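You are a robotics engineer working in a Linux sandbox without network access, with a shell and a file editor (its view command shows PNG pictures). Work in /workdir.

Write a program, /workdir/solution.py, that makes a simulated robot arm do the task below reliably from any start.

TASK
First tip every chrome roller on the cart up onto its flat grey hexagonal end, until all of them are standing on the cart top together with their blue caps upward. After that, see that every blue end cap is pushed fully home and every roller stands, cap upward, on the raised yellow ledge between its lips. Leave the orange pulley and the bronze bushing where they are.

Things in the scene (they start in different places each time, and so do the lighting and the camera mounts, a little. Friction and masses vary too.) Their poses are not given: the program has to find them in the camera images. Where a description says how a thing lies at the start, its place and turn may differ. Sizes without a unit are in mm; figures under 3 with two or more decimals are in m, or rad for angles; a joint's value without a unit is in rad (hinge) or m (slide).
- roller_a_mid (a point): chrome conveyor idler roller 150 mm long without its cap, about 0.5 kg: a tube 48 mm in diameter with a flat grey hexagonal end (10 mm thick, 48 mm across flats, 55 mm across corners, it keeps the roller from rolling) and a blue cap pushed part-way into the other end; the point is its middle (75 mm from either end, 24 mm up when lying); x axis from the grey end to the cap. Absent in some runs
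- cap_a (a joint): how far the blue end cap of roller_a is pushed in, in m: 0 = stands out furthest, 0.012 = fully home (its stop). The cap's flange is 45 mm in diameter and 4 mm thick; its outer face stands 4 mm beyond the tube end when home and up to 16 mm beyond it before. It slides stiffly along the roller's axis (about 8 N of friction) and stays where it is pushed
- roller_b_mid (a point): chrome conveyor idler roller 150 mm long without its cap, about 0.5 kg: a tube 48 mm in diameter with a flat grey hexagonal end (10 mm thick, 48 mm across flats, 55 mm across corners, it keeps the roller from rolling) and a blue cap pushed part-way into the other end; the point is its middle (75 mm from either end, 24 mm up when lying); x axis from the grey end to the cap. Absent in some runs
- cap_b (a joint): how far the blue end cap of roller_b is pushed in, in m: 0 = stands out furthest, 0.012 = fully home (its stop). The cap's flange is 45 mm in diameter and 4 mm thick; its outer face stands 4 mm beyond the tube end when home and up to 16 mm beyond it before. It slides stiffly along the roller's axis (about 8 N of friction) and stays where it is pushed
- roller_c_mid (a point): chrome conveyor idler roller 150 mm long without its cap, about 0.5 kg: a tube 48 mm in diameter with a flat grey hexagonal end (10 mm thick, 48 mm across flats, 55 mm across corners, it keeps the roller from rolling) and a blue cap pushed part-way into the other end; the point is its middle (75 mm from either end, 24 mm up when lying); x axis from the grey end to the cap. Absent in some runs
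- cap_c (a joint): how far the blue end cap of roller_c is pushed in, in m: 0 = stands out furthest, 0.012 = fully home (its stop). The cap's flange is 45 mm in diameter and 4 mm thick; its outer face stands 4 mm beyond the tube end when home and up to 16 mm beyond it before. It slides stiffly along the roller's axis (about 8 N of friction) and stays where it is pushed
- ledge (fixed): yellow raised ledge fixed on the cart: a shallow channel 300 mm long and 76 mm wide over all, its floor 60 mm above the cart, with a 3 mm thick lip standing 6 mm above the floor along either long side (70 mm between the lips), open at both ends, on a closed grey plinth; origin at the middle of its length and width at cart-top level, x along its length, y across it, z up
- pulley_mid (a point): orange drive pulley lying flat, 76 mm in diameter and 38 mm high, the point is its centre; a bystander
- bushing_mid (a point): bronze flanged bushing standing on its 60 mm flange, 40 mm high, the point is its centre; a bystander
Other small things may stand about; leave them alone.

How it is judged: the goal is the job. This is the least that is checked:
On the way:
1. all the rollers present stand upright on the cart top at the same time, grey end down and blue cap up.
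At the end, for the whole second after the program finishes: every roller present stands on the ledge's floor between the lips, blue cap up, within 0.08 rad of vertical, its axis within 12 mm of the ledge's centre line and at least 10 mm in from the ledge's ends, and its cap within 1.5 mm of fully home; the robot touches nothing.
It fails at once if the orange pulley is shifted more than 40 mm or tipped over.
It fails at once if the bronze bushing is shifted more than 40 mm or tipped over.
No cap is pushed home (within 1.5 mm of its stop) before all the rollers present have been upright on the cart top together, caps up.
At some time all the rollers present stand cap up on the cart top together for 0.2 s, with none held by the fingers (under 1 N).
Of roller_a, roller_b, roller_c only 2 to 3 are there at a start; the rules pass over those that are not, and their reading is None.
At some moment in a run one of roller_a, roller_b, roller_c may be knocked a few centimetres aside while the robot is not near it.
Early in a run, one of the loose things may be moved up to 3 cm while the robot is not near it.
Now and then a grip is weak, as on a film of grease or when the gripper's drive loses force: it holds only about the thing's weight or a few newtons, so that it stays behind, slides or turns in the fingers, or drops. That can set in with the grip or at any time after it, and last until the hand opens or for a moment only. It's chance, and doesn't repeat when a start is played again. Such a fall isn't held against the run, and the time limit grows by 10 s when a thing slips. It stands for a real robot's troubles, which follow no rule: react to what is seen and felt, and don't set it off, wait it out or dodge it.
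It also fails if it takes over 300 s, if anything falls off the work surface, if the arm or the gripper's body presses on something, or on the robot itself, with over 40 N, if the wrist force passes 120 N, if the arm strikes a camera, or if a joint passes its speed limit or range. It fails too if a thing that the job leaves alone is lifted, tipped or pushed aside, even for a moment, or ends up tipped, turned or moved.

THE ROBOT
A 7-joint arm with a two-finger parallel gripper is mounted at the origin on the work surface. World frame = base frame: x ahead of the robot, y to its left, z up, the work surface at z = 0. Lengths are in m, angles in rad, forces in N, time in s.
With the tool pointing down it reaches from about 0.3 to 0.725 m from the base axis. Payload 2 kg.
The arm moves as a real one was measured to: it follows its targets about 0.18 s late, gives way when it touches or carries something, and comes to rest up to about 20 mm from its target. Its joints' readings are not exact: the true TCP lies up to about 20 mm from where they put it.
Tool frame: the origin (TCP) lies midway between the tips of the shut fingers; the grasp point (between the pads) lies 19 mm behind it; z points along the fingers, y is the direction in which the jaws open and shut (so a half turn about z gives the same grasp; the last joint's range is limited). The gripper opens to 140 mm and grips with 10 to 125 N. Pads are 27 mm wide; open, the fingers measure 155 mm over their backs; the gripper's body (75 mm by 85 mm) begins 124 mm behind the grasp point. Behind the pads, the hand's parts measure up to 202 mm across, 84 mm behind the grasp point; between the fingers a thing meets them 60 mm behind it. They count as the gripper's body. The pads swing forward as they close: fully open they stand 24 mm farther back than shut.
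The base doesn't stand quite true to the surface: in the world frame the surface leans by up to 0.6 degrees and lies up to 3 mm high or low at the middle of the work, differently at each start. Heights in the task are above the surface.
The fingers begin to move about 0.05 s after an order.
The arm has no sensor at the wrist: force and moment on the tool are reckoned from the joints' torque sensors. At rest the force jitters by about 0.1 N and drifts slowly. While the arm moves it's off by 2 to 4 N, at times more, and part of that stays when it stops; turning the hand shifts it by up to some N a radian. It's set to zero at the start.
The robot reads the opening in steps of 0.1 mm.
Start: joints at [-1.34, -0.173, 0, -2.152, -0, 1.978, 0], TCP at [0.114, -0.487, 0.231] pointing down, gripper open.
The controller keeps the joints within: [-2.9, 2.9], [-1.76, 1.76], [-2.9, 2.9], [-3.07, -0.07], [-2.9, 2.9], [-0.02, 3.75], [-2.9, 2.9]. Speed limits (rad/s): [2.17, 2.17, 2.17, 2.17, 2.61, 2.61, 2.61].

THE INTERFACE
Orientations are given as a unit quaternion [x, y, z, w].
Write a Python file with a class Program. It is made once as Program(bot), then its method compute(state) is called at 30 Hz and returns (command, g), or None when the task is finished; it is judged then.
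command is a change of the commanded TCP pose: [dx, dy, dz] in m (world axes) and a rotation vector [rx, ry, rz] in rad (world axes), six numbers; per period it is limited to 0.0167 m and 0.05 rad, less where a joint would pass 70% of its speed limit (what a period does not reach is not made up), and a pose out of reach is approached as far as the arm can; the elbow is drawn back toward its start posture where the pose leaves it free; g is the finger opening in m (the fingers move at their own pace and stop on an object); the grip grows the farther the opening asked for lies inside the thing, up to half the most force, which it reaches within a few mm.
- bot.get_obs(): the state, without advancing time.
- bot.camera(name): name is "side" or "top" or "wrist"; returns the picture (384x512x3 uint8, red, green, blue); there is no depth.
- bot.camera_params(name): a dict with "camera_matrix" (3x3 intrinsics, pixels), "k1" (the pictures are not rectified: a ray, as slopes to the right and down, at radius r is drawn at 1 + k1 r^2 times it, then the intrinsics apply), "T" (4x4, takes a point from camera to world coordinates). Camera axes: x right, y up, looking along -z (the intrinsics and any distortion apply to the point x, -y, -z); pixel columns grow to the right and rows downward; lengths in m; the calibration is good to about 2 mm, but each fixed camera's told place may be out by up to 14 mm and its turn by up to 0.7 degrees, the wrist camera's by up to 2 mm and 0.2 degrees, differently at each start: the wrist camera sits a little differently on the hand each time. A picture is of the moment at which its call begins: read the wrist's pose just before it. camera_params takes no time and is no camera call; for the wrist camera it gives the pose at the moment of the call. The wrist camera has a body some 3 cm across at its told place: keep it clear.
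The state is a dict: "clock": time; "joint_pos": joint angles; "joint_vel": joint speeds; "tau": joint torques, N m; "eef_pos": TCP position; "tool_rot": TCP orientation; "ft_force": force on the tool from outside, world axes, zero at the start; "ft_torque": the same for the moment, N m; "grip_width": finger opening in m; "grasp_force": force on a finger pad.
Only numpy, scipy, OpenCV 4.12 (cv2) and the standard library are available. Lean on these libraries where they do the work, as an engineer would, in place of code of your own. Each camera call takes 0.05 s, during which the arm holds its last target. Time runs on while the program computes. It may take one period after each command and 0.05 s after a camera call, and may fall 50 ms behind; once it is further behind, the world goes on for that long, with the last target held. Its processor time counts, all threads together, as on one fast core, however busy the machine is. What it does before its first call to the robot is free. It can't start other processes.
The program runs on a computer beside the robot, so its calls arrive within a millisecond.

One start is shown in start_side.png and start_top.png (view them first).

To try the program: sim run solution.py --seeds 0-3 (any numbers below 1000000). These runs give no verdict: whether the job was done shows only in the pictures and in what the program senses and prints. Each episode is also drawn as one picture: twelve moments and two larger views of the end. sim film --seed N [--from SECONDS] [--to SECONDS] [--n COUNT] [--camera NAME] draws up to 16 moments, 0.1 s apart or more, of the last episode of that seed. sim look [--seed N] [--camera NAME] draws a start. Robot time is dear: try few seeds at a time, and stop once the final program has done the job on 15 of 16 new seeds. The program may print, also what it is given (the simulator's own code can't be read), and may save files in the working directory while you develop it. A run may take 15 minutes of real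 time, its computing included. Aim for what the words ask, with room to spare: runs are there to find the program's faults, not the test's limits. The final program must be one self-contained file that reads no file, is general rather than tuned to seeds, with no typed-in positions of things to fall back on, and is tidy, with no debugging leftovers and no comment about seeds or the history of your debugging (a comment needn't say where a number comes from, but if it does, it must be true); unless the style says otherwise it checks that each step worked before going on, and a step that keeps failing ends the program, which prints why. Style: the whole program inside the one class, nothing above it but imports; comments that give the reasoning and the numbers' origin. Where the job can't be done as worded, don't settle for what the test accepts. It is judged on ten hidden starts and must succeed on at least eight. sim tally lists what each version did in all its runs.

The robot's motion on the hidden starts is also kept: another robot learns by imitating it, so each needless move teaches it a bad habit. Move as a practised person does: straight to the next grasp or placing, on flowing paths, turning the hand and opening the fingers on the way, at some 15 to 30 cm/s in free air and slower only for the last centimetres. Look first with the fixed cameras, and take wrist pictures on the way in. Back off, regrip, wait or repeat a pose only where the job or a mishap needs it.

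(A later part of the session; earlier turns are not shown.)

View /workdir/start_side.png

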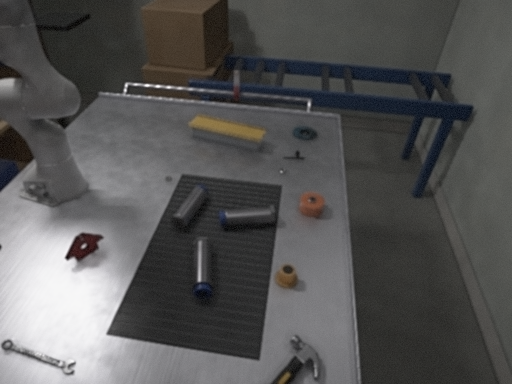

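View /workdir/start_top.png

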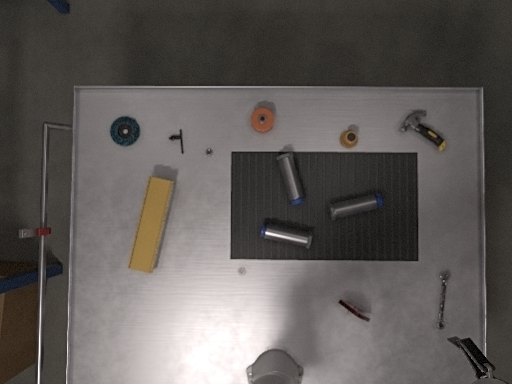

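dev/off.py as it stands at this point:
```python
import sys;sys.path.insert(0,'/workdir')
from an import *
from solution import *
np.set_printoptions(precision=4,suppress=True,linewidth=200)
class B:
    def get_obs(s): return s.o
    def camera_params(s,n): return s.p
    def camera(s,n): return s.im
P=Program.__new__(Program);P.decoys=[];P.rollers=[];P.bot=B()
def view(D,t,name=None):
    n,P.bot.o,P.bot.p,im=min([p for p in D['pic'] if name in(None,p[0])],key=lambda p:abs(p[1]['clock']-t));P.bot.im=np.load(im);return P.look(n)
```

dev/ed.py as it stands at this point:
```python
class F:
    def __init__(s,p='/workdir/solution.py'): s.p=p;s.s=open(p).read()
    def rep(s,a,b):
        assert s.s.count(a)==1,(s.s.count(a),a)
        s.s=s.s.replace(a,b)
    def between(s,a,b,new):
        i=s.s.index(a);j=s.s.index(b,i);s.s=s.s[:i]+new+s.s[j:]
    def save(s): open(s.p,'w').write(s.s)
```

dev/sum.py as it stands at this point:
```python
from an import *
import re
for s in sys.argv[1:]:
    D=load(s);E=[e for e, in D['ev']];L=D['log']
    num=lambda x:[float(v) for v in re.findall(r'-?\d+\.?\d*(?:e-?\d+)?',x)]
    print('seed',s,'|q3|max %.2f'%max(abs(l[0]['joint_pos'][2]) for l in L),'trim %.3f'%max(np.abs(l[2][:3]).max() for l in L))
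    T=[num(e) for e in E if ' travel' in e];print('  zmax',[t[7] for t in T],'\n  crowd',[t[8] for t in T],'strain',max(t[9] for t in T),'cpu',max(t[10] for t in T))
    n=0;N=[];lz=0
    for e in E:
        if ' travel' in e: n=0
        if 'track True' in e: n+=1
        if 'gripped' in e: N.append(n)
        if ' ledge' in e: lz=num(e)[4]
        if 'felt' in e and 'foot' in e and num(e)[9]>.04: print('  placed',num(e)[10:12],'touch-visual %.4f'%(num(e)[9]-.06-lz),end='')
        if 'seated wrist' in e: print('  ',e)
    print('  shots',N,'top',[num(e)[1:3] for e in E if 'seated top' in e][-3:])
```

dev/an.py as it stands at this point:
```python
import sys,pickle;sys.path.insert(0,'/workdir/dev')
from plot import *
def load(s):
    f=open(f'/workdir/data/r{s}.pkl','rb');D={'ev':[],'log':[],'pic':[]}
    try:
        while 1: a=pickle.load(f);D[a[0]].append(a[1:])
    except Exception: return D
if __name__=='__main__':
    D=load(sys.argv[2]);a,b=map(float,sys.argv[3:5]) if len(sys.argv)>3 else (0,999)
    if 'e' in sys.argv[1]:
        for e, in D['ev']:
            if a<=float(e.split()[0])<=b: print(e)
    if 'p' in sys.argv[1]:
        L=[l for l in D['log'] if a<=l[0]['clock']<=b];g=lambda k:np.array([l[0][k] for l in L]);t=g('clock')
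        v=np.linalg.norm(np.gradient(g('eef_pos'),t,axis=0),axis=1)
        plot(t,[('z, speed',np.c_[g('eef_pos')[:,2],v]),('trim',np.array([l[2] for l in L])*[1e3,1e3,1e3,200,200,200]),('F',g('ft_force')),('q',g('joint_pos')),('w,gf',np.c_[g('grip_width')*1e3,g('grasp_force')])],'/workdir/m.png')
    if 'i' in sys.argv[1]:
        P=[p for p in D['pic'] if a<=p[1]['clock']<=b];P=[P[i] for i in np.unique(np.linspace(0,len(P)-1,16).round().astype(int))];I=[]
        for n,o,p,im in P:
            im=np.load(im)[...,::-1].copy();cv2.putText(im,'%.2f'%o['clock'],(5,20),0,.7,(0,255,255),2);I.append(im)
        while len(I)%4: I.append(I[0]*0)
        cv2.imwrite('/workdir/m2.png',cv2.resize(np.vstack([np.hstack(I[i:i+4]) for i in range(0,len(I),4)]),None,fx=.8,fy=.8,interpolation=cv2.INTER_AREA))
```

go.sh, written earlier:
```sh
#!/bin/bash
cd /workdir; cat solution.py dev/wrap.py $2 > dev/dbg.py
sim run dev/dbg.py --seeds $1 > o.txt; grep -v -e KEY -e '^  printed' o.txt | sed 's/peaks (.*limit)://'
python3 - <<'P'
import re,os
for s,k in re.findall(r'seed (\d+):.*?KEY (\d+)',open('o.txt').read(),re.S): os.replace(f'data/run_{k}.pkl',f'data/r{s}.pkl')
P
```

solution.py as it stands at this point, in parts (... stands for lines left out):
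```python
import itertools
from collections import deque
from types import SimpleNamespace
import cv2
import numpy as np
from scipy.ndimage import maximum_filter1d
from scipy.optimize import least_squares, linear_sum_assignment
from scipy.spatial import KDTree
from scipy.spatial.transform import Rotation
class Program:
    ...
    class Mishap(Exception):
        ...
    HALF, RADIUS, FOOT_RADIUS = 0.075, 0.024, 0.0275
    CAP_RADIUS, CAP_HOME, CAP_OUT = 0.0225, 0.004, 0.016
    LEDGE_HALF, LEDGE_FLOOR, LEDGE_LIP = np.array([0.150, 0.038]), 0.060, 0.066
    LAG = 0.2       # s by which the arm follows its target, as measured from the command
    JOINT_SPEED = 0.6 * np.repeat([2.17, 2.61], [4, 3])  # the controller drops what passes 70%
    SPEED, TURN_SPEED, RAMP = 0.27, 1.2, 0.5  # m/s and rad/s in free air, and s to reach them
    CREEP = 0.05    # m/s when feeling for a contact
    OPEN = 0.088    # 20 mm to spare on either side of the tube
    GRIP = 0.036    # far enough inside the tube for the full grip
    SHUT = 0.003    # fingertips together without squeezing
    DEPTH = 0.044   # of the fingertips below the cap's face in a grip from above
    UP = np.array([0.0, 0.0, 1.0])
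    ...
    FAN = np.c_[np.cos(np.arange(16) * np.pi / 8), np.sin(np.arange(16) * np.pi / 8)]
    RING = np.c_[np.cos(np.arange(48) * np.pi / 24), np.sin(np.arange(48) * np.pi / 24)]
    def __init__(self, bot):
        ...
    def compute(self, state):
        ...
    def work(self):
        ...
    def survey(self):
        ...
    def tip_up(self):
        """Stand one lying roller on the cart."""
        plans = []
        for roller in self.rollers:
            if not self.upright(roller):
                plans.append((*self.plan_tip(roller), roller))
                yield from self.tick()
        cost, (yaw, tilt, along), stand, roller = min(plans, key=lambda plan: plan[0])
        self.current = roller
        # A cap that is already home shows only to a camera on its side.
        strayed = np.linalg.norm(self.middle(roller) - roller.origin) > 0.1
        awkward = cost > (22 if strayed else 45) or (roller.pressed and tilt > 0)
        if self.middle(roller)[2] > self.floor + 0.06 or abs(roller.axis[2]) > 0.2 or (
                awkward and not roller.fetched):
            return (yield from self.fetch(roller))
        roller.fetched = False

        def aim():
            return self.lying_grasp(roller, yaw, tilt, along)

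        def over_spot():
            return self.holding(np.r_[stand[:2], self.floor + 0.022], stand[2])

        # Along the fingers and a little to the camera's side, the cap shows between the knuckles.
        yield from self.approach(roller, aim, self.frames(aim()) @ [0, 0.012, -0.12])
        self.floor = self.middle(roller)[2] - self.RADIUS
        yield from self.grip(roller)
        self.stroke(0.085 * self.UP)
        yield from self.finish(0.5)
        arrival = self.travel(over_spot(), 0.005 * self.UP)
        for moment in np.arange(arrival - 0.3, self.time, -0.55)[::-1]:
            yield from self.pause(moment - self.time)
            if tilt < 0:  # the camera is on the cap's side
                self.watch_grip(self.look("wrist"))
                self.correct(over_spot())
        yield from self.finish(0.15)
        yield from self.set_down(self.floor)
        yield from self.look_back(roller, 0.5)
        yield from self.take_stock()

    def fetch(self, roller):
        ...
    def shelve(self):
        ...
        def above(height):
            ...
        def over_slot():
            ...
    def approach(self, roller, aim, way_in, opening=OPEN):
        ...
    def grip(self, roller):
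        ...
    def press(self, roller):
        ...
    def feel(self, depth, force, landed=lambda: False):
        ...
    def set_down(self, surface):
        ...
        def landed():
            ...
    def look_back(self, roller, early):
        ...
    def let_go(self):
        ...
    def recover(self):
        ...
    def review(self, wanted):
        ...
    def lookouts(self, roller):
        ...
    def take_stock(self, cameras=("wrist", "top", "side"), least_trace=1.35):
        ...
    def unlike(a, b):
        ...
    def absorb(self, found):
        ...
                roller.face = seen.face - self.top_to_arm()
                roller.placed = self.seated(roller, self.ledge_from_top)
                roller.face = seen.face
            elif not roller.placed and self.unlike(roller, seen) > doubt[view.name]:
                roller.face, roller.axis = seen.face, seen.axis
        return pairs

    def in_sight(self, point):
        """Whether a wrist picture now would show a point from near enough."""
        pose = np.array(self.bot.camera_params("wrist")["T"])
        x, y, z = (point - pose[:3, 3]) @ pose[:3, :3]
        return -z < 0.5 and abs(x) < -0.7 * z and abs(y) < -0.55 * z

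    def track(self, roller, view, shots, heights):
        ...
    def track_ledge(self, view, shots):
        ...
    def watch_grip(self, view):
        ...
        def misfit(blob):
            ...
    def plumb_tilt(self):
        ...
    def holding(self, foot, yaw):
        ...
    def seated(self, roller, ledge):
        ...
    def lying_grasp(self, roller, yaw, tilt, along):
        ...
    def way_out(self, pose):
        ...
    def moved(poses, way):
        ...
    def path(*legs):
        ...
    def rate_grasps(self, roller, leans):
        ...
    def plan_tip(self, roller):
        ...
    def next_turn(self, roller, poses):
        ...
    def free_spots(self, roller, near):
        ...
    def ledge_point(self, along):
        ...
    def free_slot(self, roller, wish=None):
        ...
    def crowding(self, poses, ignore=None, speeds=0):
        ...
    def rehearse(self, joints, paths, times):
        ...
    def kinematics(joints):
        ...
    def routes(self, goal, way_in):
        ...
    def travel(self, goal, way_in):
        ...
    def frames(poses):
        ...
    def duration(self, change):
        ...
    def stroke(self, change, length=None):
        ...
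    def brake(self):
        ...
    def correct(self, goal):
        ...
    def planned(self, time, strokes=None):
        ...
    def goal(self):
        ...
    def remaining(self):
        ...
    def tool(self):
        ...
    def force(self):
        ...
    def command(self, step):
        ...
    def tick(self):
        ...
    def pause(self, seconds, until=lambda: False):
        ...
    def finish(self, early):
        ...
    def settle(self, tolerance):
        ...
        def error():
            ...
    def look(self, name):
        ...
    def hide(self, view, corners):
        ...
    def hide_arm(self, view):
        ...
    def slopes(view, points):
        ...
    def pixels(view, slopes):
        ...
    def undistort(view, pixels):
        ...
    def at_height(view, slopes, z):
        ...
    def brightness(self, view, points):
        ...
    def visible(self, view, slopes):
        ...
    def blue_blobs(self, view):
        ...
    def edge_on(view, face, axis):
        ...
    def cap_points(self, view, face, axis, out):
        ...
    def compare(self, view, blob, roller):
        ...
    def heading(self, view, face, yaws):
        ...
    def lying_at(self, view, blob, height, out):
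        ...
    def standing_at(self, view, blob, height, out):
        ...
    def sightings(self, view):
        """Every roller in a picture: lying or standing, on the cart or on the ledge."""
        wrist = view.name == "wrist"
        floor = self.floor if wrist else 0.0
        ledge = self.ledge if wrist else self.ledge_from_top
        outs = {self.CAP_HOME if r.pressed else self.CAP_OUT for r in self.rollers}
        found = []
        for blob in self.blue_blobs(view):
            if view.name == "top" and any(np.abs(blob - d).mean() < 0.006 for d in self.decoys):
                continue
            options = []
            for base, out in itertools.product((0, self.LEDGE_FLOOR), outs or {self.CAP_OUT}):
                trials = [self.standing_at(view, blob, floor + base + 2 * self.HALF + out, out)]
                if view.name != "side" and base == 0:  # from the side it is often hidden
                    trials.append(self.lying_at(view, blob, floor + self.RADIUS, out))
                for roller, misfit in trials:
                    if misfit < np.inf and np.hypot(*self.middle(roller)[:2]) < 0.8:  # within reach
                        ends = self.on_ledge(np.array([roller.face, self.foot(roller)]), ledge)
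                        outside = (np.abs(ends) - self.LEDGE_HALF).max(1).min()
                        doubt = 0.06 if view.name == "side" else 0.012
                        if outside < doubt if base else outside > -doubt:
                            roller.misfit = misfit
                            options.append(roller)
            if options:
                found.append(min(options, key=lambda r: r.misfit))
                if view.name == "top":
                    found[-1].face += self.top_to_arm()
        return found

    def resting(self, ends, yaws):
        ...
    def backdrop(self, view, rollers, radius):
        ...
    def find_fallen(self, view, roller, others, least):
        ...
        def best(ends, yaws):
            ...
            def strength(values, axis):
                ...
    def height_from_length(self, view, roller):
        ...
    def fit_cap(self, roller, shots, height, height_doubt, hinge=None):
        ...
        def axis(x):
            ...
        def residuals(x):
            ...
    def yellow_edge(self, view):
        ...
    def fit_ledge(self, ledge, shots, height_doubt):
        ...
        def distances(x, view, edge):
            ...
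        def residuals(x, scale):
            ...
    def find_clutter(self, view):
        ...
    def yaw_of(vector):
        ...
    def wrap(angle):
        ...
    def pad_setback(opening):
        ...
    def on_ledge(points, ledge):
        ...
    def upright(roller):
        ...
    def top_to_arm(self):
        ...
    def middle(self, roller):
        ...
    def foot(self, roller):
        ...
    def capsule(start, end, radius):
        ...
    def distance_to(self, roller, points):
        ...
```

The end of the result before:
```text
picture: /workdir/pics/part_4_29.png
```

```bash
cd /workdir/dev && cat > t8.py <<'E'
from off import *
import re
num=lambda x:[float(v) for v in re.findall(r'-?\d+\.?\d*(?:e-?\d+)?',x)]
for s in (3,4,9,*range(17,32)):
    D=load(s);view(D,0,'top');P.rollers=[];P.decoys=[];P.floor=0;P.bare_cart=None;P.survey();o=[];done=set()
    for e, in D['ev']:
        if 'track True' in e: f=np.array(num(e)[1:4])
        if ' ledge' in e: lg=np.array(num(e)[2:6])
        if 'gripped' in e and f[2]<.07:
            i=np.argmin([np.linalg.norm(r.face-f) for r in P.rollers])
            if i not in done: done.add(i);o.append(((f-P.rollers[i].face)*1e3).round().astype(int).tolist())
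    print(s,o,((lg-P.ledge)[:3]*1e3).round())
E
python3 t8.py
```

View /workdir/pics/part_4_29.png

```text
3 [[9, 0, 1], [-5, 7, -2], [12, 1, 6]] [19.  1.  4.]
4 [[18, -18, 10], [5, 2, 4], [9, -16, 11]] [22. -4.  6.]
9 [[-12, -13, -6], [-9, -17, -4], [-16, -17, 10]] [  0. -10.   3.]
17 [[13, -25, 3], [22, -25, 2], [14, -21, 1]] [ 30. -21.   3.]
18 [[-6, -21, 3], [0, -17, 5], [-23, -66, 17]] [ 13. -11.   7.]
19 [[3, -22, 10], [-10, -28, 1]] [  7. -10.   3.]
20 [[0, 11, 5], [12, 3, 3]] [17.  3.  8.]
21 [[-9, -14, 6], [1, -18, 9]] [  6. -18.   8.]
22 [[6, -4, -7], [6, -5, -5]] [20. -0. -0.]
23 [[11, 0, 10], [13, 2, 12], [3, -4, 15]] [15. -0.  5.]
24 [[8, -24, -9], [22, -22, 3], [18, -25, 5]] [ 28. -23.  -3.]
25 [[4, -4, -4], [19, -5, 9], [-1, 9, 0]] [32. -1.  8.]
26 [[14, -19, -6], [20, -22, 2], [24, -20, 11]] [ 29. -10.  -0.]
27 [[1, 1, 7], [8, -22, 9], [-12, -5, -1]] [10.  3.  5.]
28 [[5, -28, 11], [20, -20, 12], [1, -12, 8]] [ 26. -16.   8.]
29 [[7, -8, 13], [12, -13, 10]] [-31. 101.   9.]
30 [[9, 1, 0], [14, -3, 2], [3, 14, 2]] [29.  4.  1.]
31 [[-17, -10, -6], [-7, -8, 9]] [ -2. -10.   4.]
```

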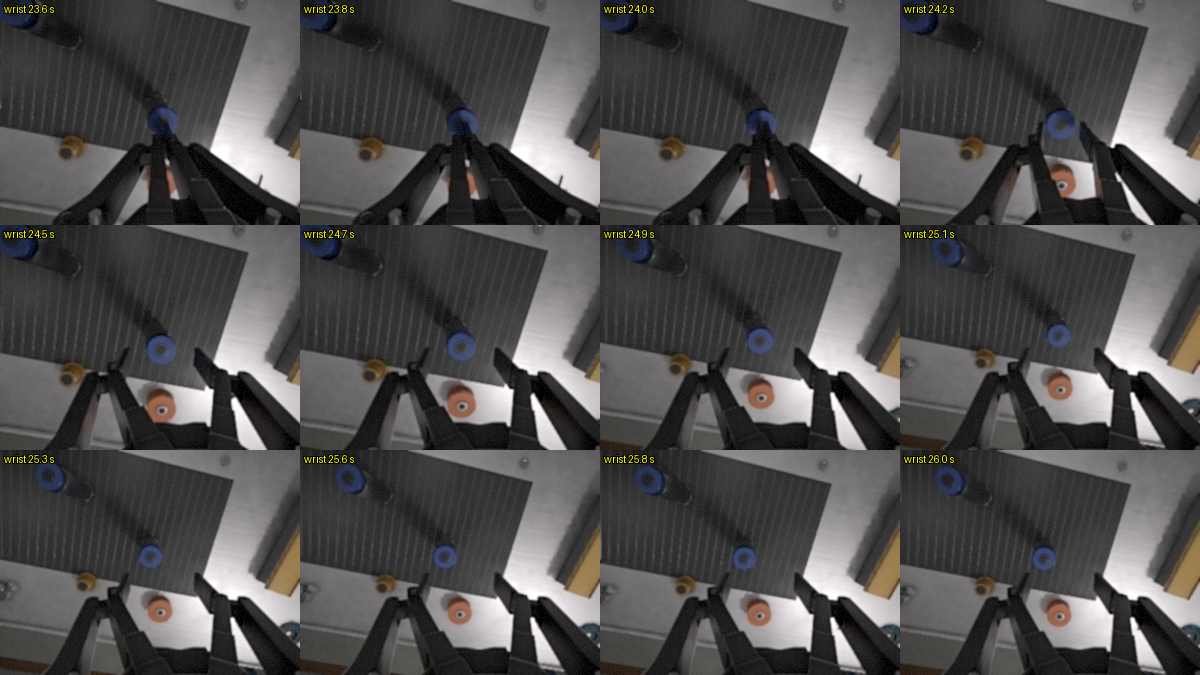

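```bash
cd /workdir/dev && python3 - <<'E'
from ed import F
f=F()
f.rep("""        self.floor = self.middle(roller)[2] - self.RADIUS
""","""        self.calibrate(roller)
""")
f.rep("""    def in_sight(self""",'''    def calibrate(self, roller):
        """A lying roller seen from close by gives the cart's height and the top camera's error."""
        self.floor = self.middle(roller)[2] - self.RADIUS
        # Most of that error is the same everywhere. A very large one means the roller was moved.
        shift = 0.75 * (self.middle(roller) - roller.origin) * [1, 1, 0]
        if self.ledge is self.ledge_from_top and np.linalg.norm(shift) < 0.03:
            self.ledge = self.ledge + np.r_[shift, 0]
            for other in self.rollers:
                if np.allclose(self.middle(other), other.origin):  # known from the top only
                    other.face = other.face + self.top_to_arm()

    def in_sight(self''')
f.save()
E
cd ..; dev/go.sh 28-29;  dev/go.sh 32-35; python3 dev/sum.py 28 29 32 33 34 35
```

```text
seed 28: ran (68.52 s, 0.3 s of it while the program computed)
   {'wrist_N': 24.95, 'joint_speed': 0.65}
    5.2 s: the roller slipped out of the fingers; trying again
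    Done: 3 rollers stand on the ledge with their caps home
seed 29: ran (40.32 s)
   {'wrist_N': 24.1, 'joint_speed': 0.61}
    Done: 2 rollers stand on the ledge with their caps home
seed 28 drawn, picture: /workdir/pics/film_61_28.png
seed 29 drawn, picture: /workdir/pics/film_61_29.png
2 run
seed 32: ran (47.29 s, 0.21 s of it while the program computed)
   {'wrist_N': 24.41, 'joint_speed': 0.7}
    Done: 2 rollers stand on the ledge with their caps home
seed 33: ran (41.93 s, 0.07 s of it while the program computed)
   {'wrist_N': 24.5, 'joint_speed': 0.64}
    Done: 2 rollers stand on the ledge with their caps home
seed 34: ran (40.03 s, 0.17 s of it while the program computed)
   {'wrist_N': 25.26, 'joint_speed': 0.64}
    Done: 2 rollers stand on the ledge with their caps home
seed 35: ran (39.02 s)
   {'wrist_N': 26.89, 'joint_speed': 0.62}
    Done: 2 rollers stand on the ledge with their caps home
seed 32 drawn, picture: /workdir/pics/film_65_32.png
seed 33 drawn, picture: /workdir/pics/film_65_33.png
seed 34 drawn, picture: /workdir/pics/film_65_34.png
seed 35 drawn, picture: /workdir/pics/film_65_35.png
4 run
seed 28 |q3|max 0.75 trim 0.008
  zmax [0.229, 0.11, 0.134, 0.101, 0.135, 0.109, 0.181, 0.134, 0.232, 0.227, 0.262, 0.227, 0.262, 0.227] 
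  crowd [0.0, 0.0, 0.0, 0.0, 0.0, 0.0, 0.0, 0.0, 0.0, 0.0, 0.0, 0.1, 0.0, 0.0] strain 3.5 cpu 0.136
  placed [0.0688, 0.0006] touch-visual 0.0027   40.98 seated wrist [0.071  0.0043] 0.2167
  placed [-0.0085, 0.0011] touch-visual 0.0021   52.87 seated wrist [-0.0073  0.0024] 0.2161
  placed [-0.0899, 0.0016] touch-visual 0.0001   66.25 seated wrist [-0.0873  0.0012] 0.2142
  shots [4, 4, 3, 5, 4, 5, 5] top [[-0.003, 0.0038], [-0.08, 0.003], [0.0744, 0.0054]]
seed 29 |q3|max 0.54 trim 0.009
  zmax [0.229, 0.11, 0.132, 0.106, 0.219, 0.225, 0.256, 0.227] 
  crowd [0.0, 0.0, 0.0, 0.0, 0.0, 0.0, 0.0, 0.0] strain 1.9 cpu 0.066
  placed [-0.0123, 0.0014] touch-visual 0.0041   26.02 seated wrist [-0.0104  0.0035] 0.2181
  placed [-0.0945, 0.0022] touch-visual 0.0068   38.05 seated wrist [-0.0964  0.0006] 0.2208
  shots [4, 2, 6, 4] top [[-0.0062, -0.007], [-0.0063, -0.0069]]
seed 32 |q3|max 0.78 trim 0.008
  zmax [0.229, 0.108, 0.137, 0.103, 0.229, 0.228, 0.261, 0.225, 0.278, 0.277, 0.247] 
  crowd [0.0, 0.0, 0.0, 0.0, 0.0, 0.0, 0.0, 0.0, 0.0, 0.0, 0.3] strain 5.1 cpu 0.128
  placed [-0.0153, -0.0001] touch-visual 0.0055   26.91 seated wrist [-0.0149  0.0007] 0.2195
  placed [-0.1169, -0.0019] touch-visual -0.0050   38.99 seated wrist [-0.1174 -0.0041] 0.209
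  placed [-0.0436, -0.0019] touch-visual 0.0006   45.02 seated wrist [-0.0442 -0.0016] 0.2146
  shots [4, 3, 6, 4, 6] top [[-0.0543, 0.0326]]
seed 33 |q3|max 0.50 trim 0.009
  zmax [0.229, 0.097, 0.209, 0.105, 0.224, 0.224, 0.258, 0.225] 
  crowd [0.0, 0.0, 0.0, 0.0, 0.0, 0.0, 0.0, 0.0] strain 1.3 cpu 0.11
  placed [-0.0122, 0.0002] touch-visual 0.0018   27.06 seated wrist [-0.0107  0.0027] 0.2159
  placed [-0.0903, 0.0008] touch-visual 0.0040   39.66 seated wrist [-0.0895 -0.0024] 0.218
  shots [6, 6, 6, 4] top [[-0.0053, 0.0044], [-0.0056, 0.0035]]
seed 34 |q3|max 0.60 trim 0.008
  zmax [0.229, 0.101, 0.135, 0.128, 0.26, 0.223, 0.257, 0.222] 
  crowd [0.0, 0.0, 0.0, 0.0, 0.0, 0.0, 0.0, 0.0] strain 5.2 cpu 0.124
  placed [-0.0171, 0.0031] touch-visual 0.0017   26.75 seated wrist [-0.0171  0.0013] 0.2158
  placed [-0.0976, -0.0007] touch-visual 0.0012   37.77 seated wrist [-0.0973 -0.0014] 0.2152
  shots [5, 4, 6, 4] top [[-0.0129, 0.002], [-0.0133, 0.002]]
seed 35 |q3|max 0.42 trim 0.008
  zmax [0.229, 0.105, 0.118, 0.095, 0.216, 0.27, 0.261, 0.223] 
  crowd [0.0, 0.0, 0.0, 0.0, 0.0, 0.0, 0.0, 0.0] strain 1.5 cpu 0.035
  placed [-0.0166, 0.002] touch-visual 0.0066   26.25 seated wrist [-0.0145  0.0044] 0.2206
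  placed [-0.0975, 0.0037] touch-visual 0.0095   36.70 seated wrist [-0.0942  0.0037] 0.2235
  shots [5, 4, 6, 4] top [[-0.0111, 0.0007], [-0.0077, -0.0035]]
```

```bash
cd /workdir/dev && python3 an.py ei 32 34 48 | grep -v held| cut -c1-170; python3 an.py e 35 19 24 | cut -c1-170; python3 an.py e 28 60 70 | cut -c1-170
```

View /workdir/m2.png

```text
34.91 seated top [-0.0543  0.0326] 0.1541
34.99 stock unseen 0 [0.483  0.0963 0.2636 1.    ] [0.3983 0.4286 0.1624 1.    ]
34.99 travel [ 0.3319  0.4032  0.196  -0.1022  0.0046] T 2.6 zmax 0.278 crowd 0.0 strain 0.6 cpu 0.031
36.42   ledge 1 [ 0.4526  0.3942 -0.0103 -0.095 ]
36.77   ledge 2 [ 0.4523  0.3898  0.0079 -0.0912]
37.09   ledge 2 [ 0.4523  0.3898  0.0079 -0.0912]
37.44   ledge 3 [ 0.4487  0.3905  0.0115 -0.1011]
37.79 feel err [-0.0014 -0.0006  0.003 ] q [ 0.52 -0.07  0.35 -2.11  0.04  2.01  0.94]
38.56 felt [0.3294 0.4016 0.1758] F [-1.8821 -4.0931 10.8787] foot [0.3323 0.4004 0.0665] [-0.1169 -0.0019] [0.0019 0.003  1.    ]
38.99   track True [0.3315 0.3983 0.2181] 0.0 0.004 floor 0.0084 [] 16
38.99 seated wrist [-0.1174 -0.0041] 0.209
39.21 stock unseen 0 [0.3315 0.3983 0.2205 1.    ] [0.4017 0.4072 0.2224 1.    ]
39.21 travel [ 0.4017  0.4072  0.1784 -0.1011  0.    ] T 2.0 zmax 0.277 crowd 0.0 strain 0.6 cpu 0.032
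39.61   track True [0.4061 0.4061 0.217 ] 0.0 0.004 floor 0.0084 [] 16
39.99   track True [0.4068 0.4049 0.2164] 0.0 0.004 floor 0.0084 [] 10
40.31   track True [0.405  0.406  0.2192] 0.0 0.004 floor 0.0084 [] 12
40.56   track True [0.405  0.4078 0.2163] 0.0 0.004 floor 0.0084 [] 16
40.81   track True [0.4036 0.4063 0.2146] 0.0 0.004 floor 0.0084 [] 16
40.99   track True [0.4035 0.4065 0.2131] 0.0 0.004 floor 0.0084 [] 16
41.41 grip err [0.0002 0.0009 0.0065] F [ 0.8006  0.6131 -0.6137]
41.71 gripped 0.04623 62 F [ 1.3393  0.1515 -2.4103]
42.06 travel [ 0.4034  0.394   0.1995 -0.1011  0.0072] T 1.0 zmax 0.247 crowd 0.3 strain 0.1 cpu 0.016
42.24   ledge 1 [ 0.4496  0.3917  0.0026 -0.1101]
42.56   ledge 2 [ 0.4496  0.3902  0.004  -0.1144]
42.88   ledge 3 [ 0.4494  0.3903 -0.0015 -0.0996]
43.62 feel err [ 0.     -0.0024 -0.0004] q [ 0.73  0.05  0.04 -1.98 -0.01  2.02  0.89]
44.59 felt [0.4047 0.3919 0.168 ] F [ 1.4399 -1.1077  1.479 ] foot [0.4058 0.3927 0.0591] [-0.0436 -0.0019] [-0.0049  0.0023  1.    ]
45.02   track True [0.4052 0.3931 0.2163] 0.0 0.004 floor 0.0084 [] 16
45.02 seated wrist [-0.0442 -0.0016] 0.2146
45.24 stock unseen 0 [0.3315 0.3983 0.2205 1.    ] [0.4052 0.3931 0.2131 1.    ]
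20.12 felt [0.4955 0.0533 0.1611] F [-4.0083  0.3242 21.1594]
21.75 grip err [-0.0045 -0.0009  0.0025] F [ 1.3416  1.372  -0.6978]
22.05 gripped 0.045677999999999996 63 F [ 0.4739  0.648  -2.7491]
22.05   held [ 0.0004 -0.0006 -0.0443] [-0.0136  0.     -0.9999] 
22.63   held [ 0.0004 -0.0006 -0.0443] [-0.0136  0.     -0.9999] 
22.63 travel [0.4777 0.2271 0.1962 0.2261 0.0136] T 2.2 zmax 0.270 crowd 0.0 strain 0.4 cpu 0.032
22.72   held [ 0.0004 -0.0006 -0.0443] [-0.0136  0.     -0.9999] 
23.38 stock unseen 0 [0.4969 0.0567 0.3008 0.9998] [ 0.5662 -0.1416  0.1759  1.    ]
23.68   held [ 0.0004 -0.0006 -0.044 ] [-0.0136  0.     -0.9999] 
23.68   ledge 1 [ 0.5015  0.2263 -0.0008  0.2148]
60.07 gripped 0.045677999999999996 62 F [-0.2299  0.006  -2.4255]
60.07   held [ 0.0016  0.0001 -0.0443] [-0.0088 -0.     -1.    ] 
60.65   held [ 0.0016  0.0001 -0.0443] [-0.0088 -0.     -1.    ] 
60.65 travel [ 0.3573  0.4855  0.1982 -0.2495  0.0088] T 3.6 zmax 0.227 crowd 0.0 strain 0.8 cpu 0.020
61.57   held [ 0.0016  0.0002 -0.0444] [-0.0088 -0.     -1.    ] 
62.18   held [ 0.0016  0.0002 -0.0445] [-0.0088 -0.     -1.    ] 
62.77 seated top [-0.003  0.004] 0.2135
62.77 seated top [0.0743 0.0054] 0.2135
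62.85 stock unseen 0 [0.4492 0.466  0.2235 1.    ] [0.4462 0.1569 0.2721 0.9995] [0.5249 0.4506 0.2235 1.    ]
63.15   held [ 0.0016  0.0005 -0.0441] [-0.0088 -0.     -1.    ] 
63.15   ledge 1 [ 0.4513  0.4558  0.0052 -0.2396]
63.53   held [ 0.0016  0.0005 -0.0444] [-0.0088 -0.     -1.    ] 
63.53   ledge 2 [ 0.4504  0.4583  0.0076 -0.2488]
63.85   held [ 0.0016  0.0005 -0.0444] [-0.0088 -0.     -1.    ] 
63.85   ledge 3 [ 0.4499  0.4604  0.0068 -0.2635]
64.17   held [ 0.0016  0.0005 -0.0445] [-0.0088 -0.     -1.    ] 
64.17   ledge 4 [ 0.4493  0.4606  0.0088 -0.2662]
65.02 feel err [ 0.0002 -0.0022 -0.0005] q [ 0.59  0.18  0.37 -1.82 -0.07  1.97  1.25]
65.82 felt [0.3602 0.4877 0.1785] F [-0.5083 -0.639   5.8433] foot [0.3629 0.4858 0.0689] [-0.0899  0.0016] [-0.0092  0.0081  0.9999]
66.25   track True [0.3653 0.4847 0.2171] 0.0 0.004 floor 0.0095 [] 16
66.25 seated wrist [-0.0873  0.0012] 0.2142
66.38 seated top [-0.003   0.0038] 0.2135
66.38 seated top [-0.08   0.003] 0.2135
66.38 seated top [0.0744 0.0054] 0.2135
66.47 stock unseen 0 [0.4471 0.465  0.2235 1.    ] [0.3718 0.4808 0.2235 1.    ] [0.5231 0.4497 0.2235 1.    ]
```

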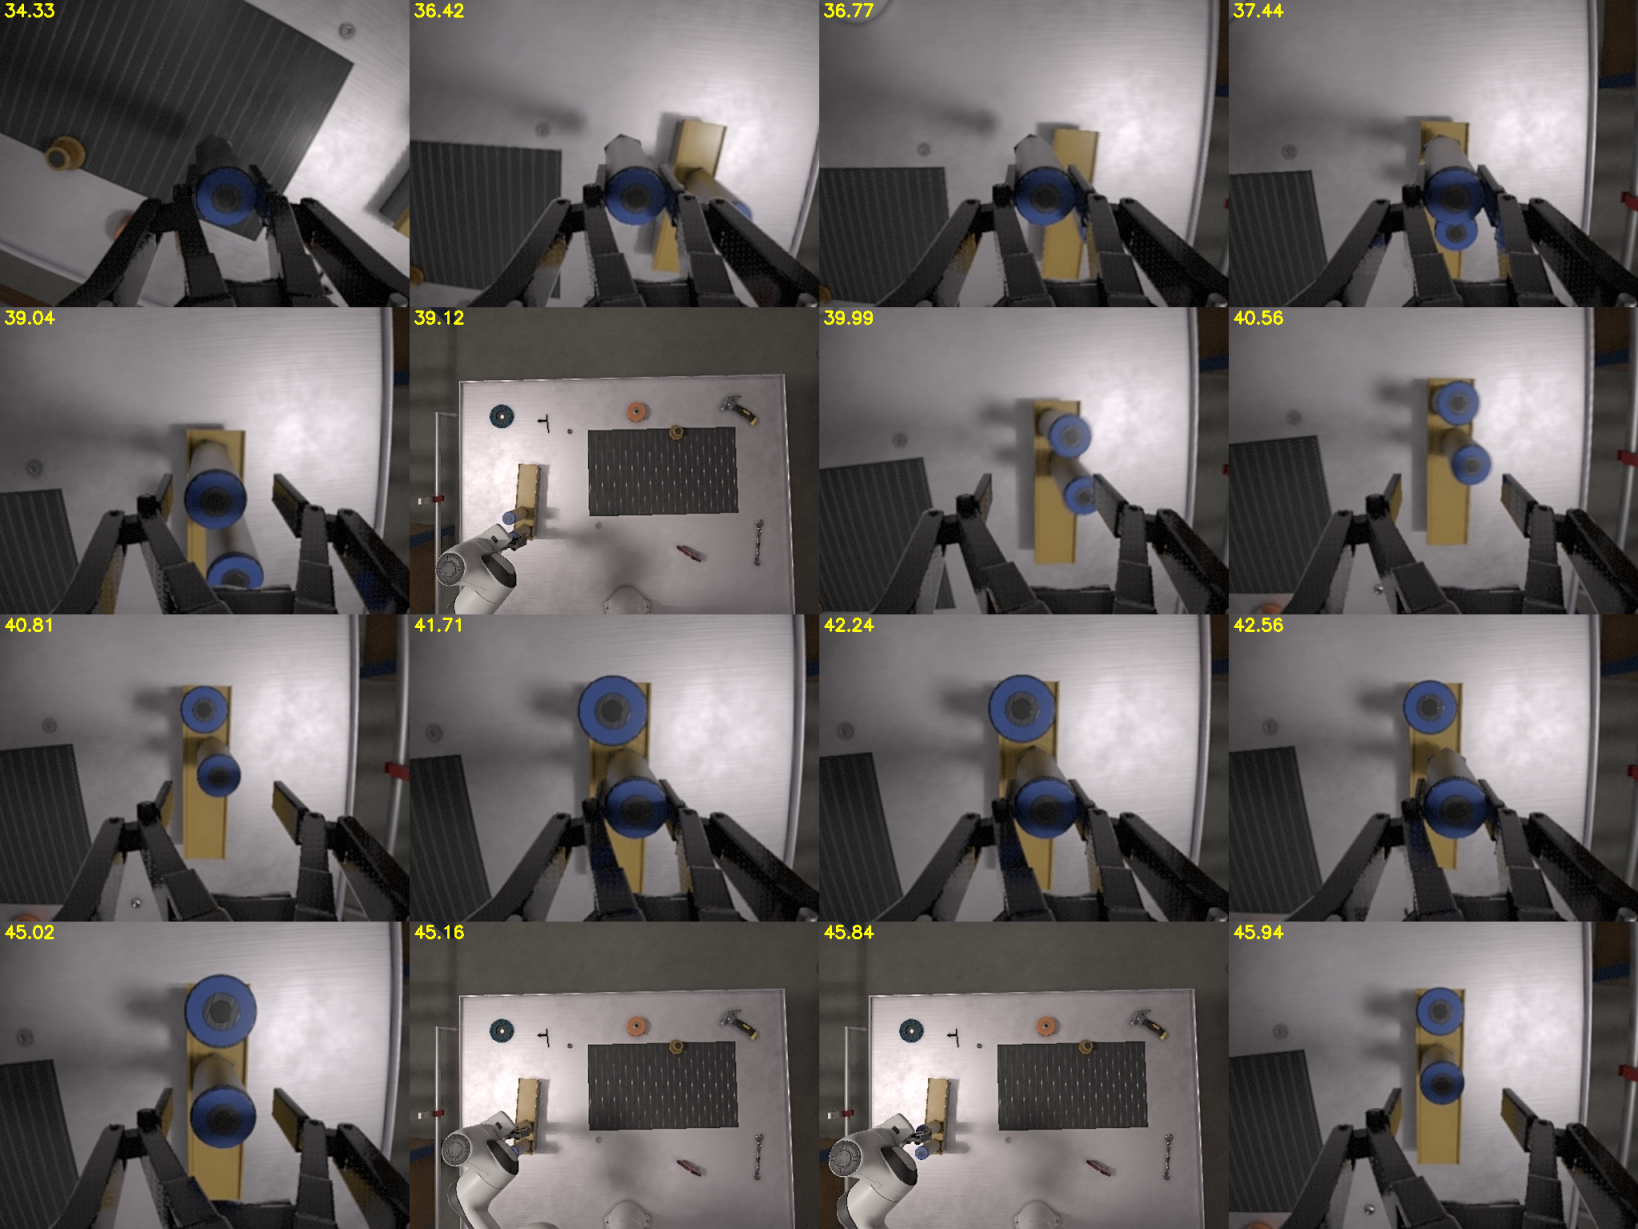

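```bash
cd /workdir/dev && python3 - <<'E'
from ed import F
f=F()
f.rep("""                        if outside < doubt if base else outside > -doubt:
""","""                        clear = outside > self.RADIUS * self.upright(roller) - doubt
                        if outside < doubt if base else clear:
""")
f.save()
E
cat > drop.py <<'E'

_Q=Program
class Program(_Q):
    _t=None
    def compute(s,st):
        r=super().compute(st)
        if r and s._t is None and s.held and s.held.roller.pressed and any(x.placed for x in s.rollers) and st['eef_pos'][2]>.19 and abs(s.on_ledge(np.array(st['eef_pos']),s.ledge)[1])<(.38,.27,.18)[s._key%3]:
            s._t=st['clock'];print('%.1f DROP'%s._t,st['eef_pos'])
        if r and s._t and st['clock']<s._t+.3: return r[0],.056
        return r
E
cd ..; dev/go.sh 33-35 dev/drop.py
```

```text
seed 33: ran (59.54 s, 0.07 s of it while the program computed)
   {'wrist_N': 24.75, 'joint_speed': 0.64}
    12.0 s: the roller slipped out of the fingers; trying again
    39.7 DROP [ 0.5177 -0.0352  0.2186]
    40.2 s: the roller slipped out of the fingers; trying again
    Done: 2 rollers stand on the ledge with their caps home
seed 34: ran (60.58 s, 0.23 s of it while the program computed)
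   {'wrist_N': 25.26, 'joint_speed': 0.64}
    34.9 DROP [ 0.391  -0.0332  0.2211]
    35.4 s: the roller slipped out of the fingers; trying again
    36.9 fetch
    Done: 2 rollers stand on the ledge with their caps home
seed 35: ran (62.25 s)
   {'wrist_N': 26.89, 'joint_speed': 0.63}
    33.2 DROP [ 0.5659 -0.1415  0.1902]
    33.6 s: the roller slipped out of the fingers; trying again
    35.3 lookout
    37.9 fetch
    Done: 2 rollers stand on the ledge with their caps home
seed 33 drawn, picture: /workdir/pics/film_68_33.png
seed 34 drawn, picture: /workdir/pics/film_68_34.png
seed 35 drawn, picture: /workdir/pics/film_68_35.png
3 run
```

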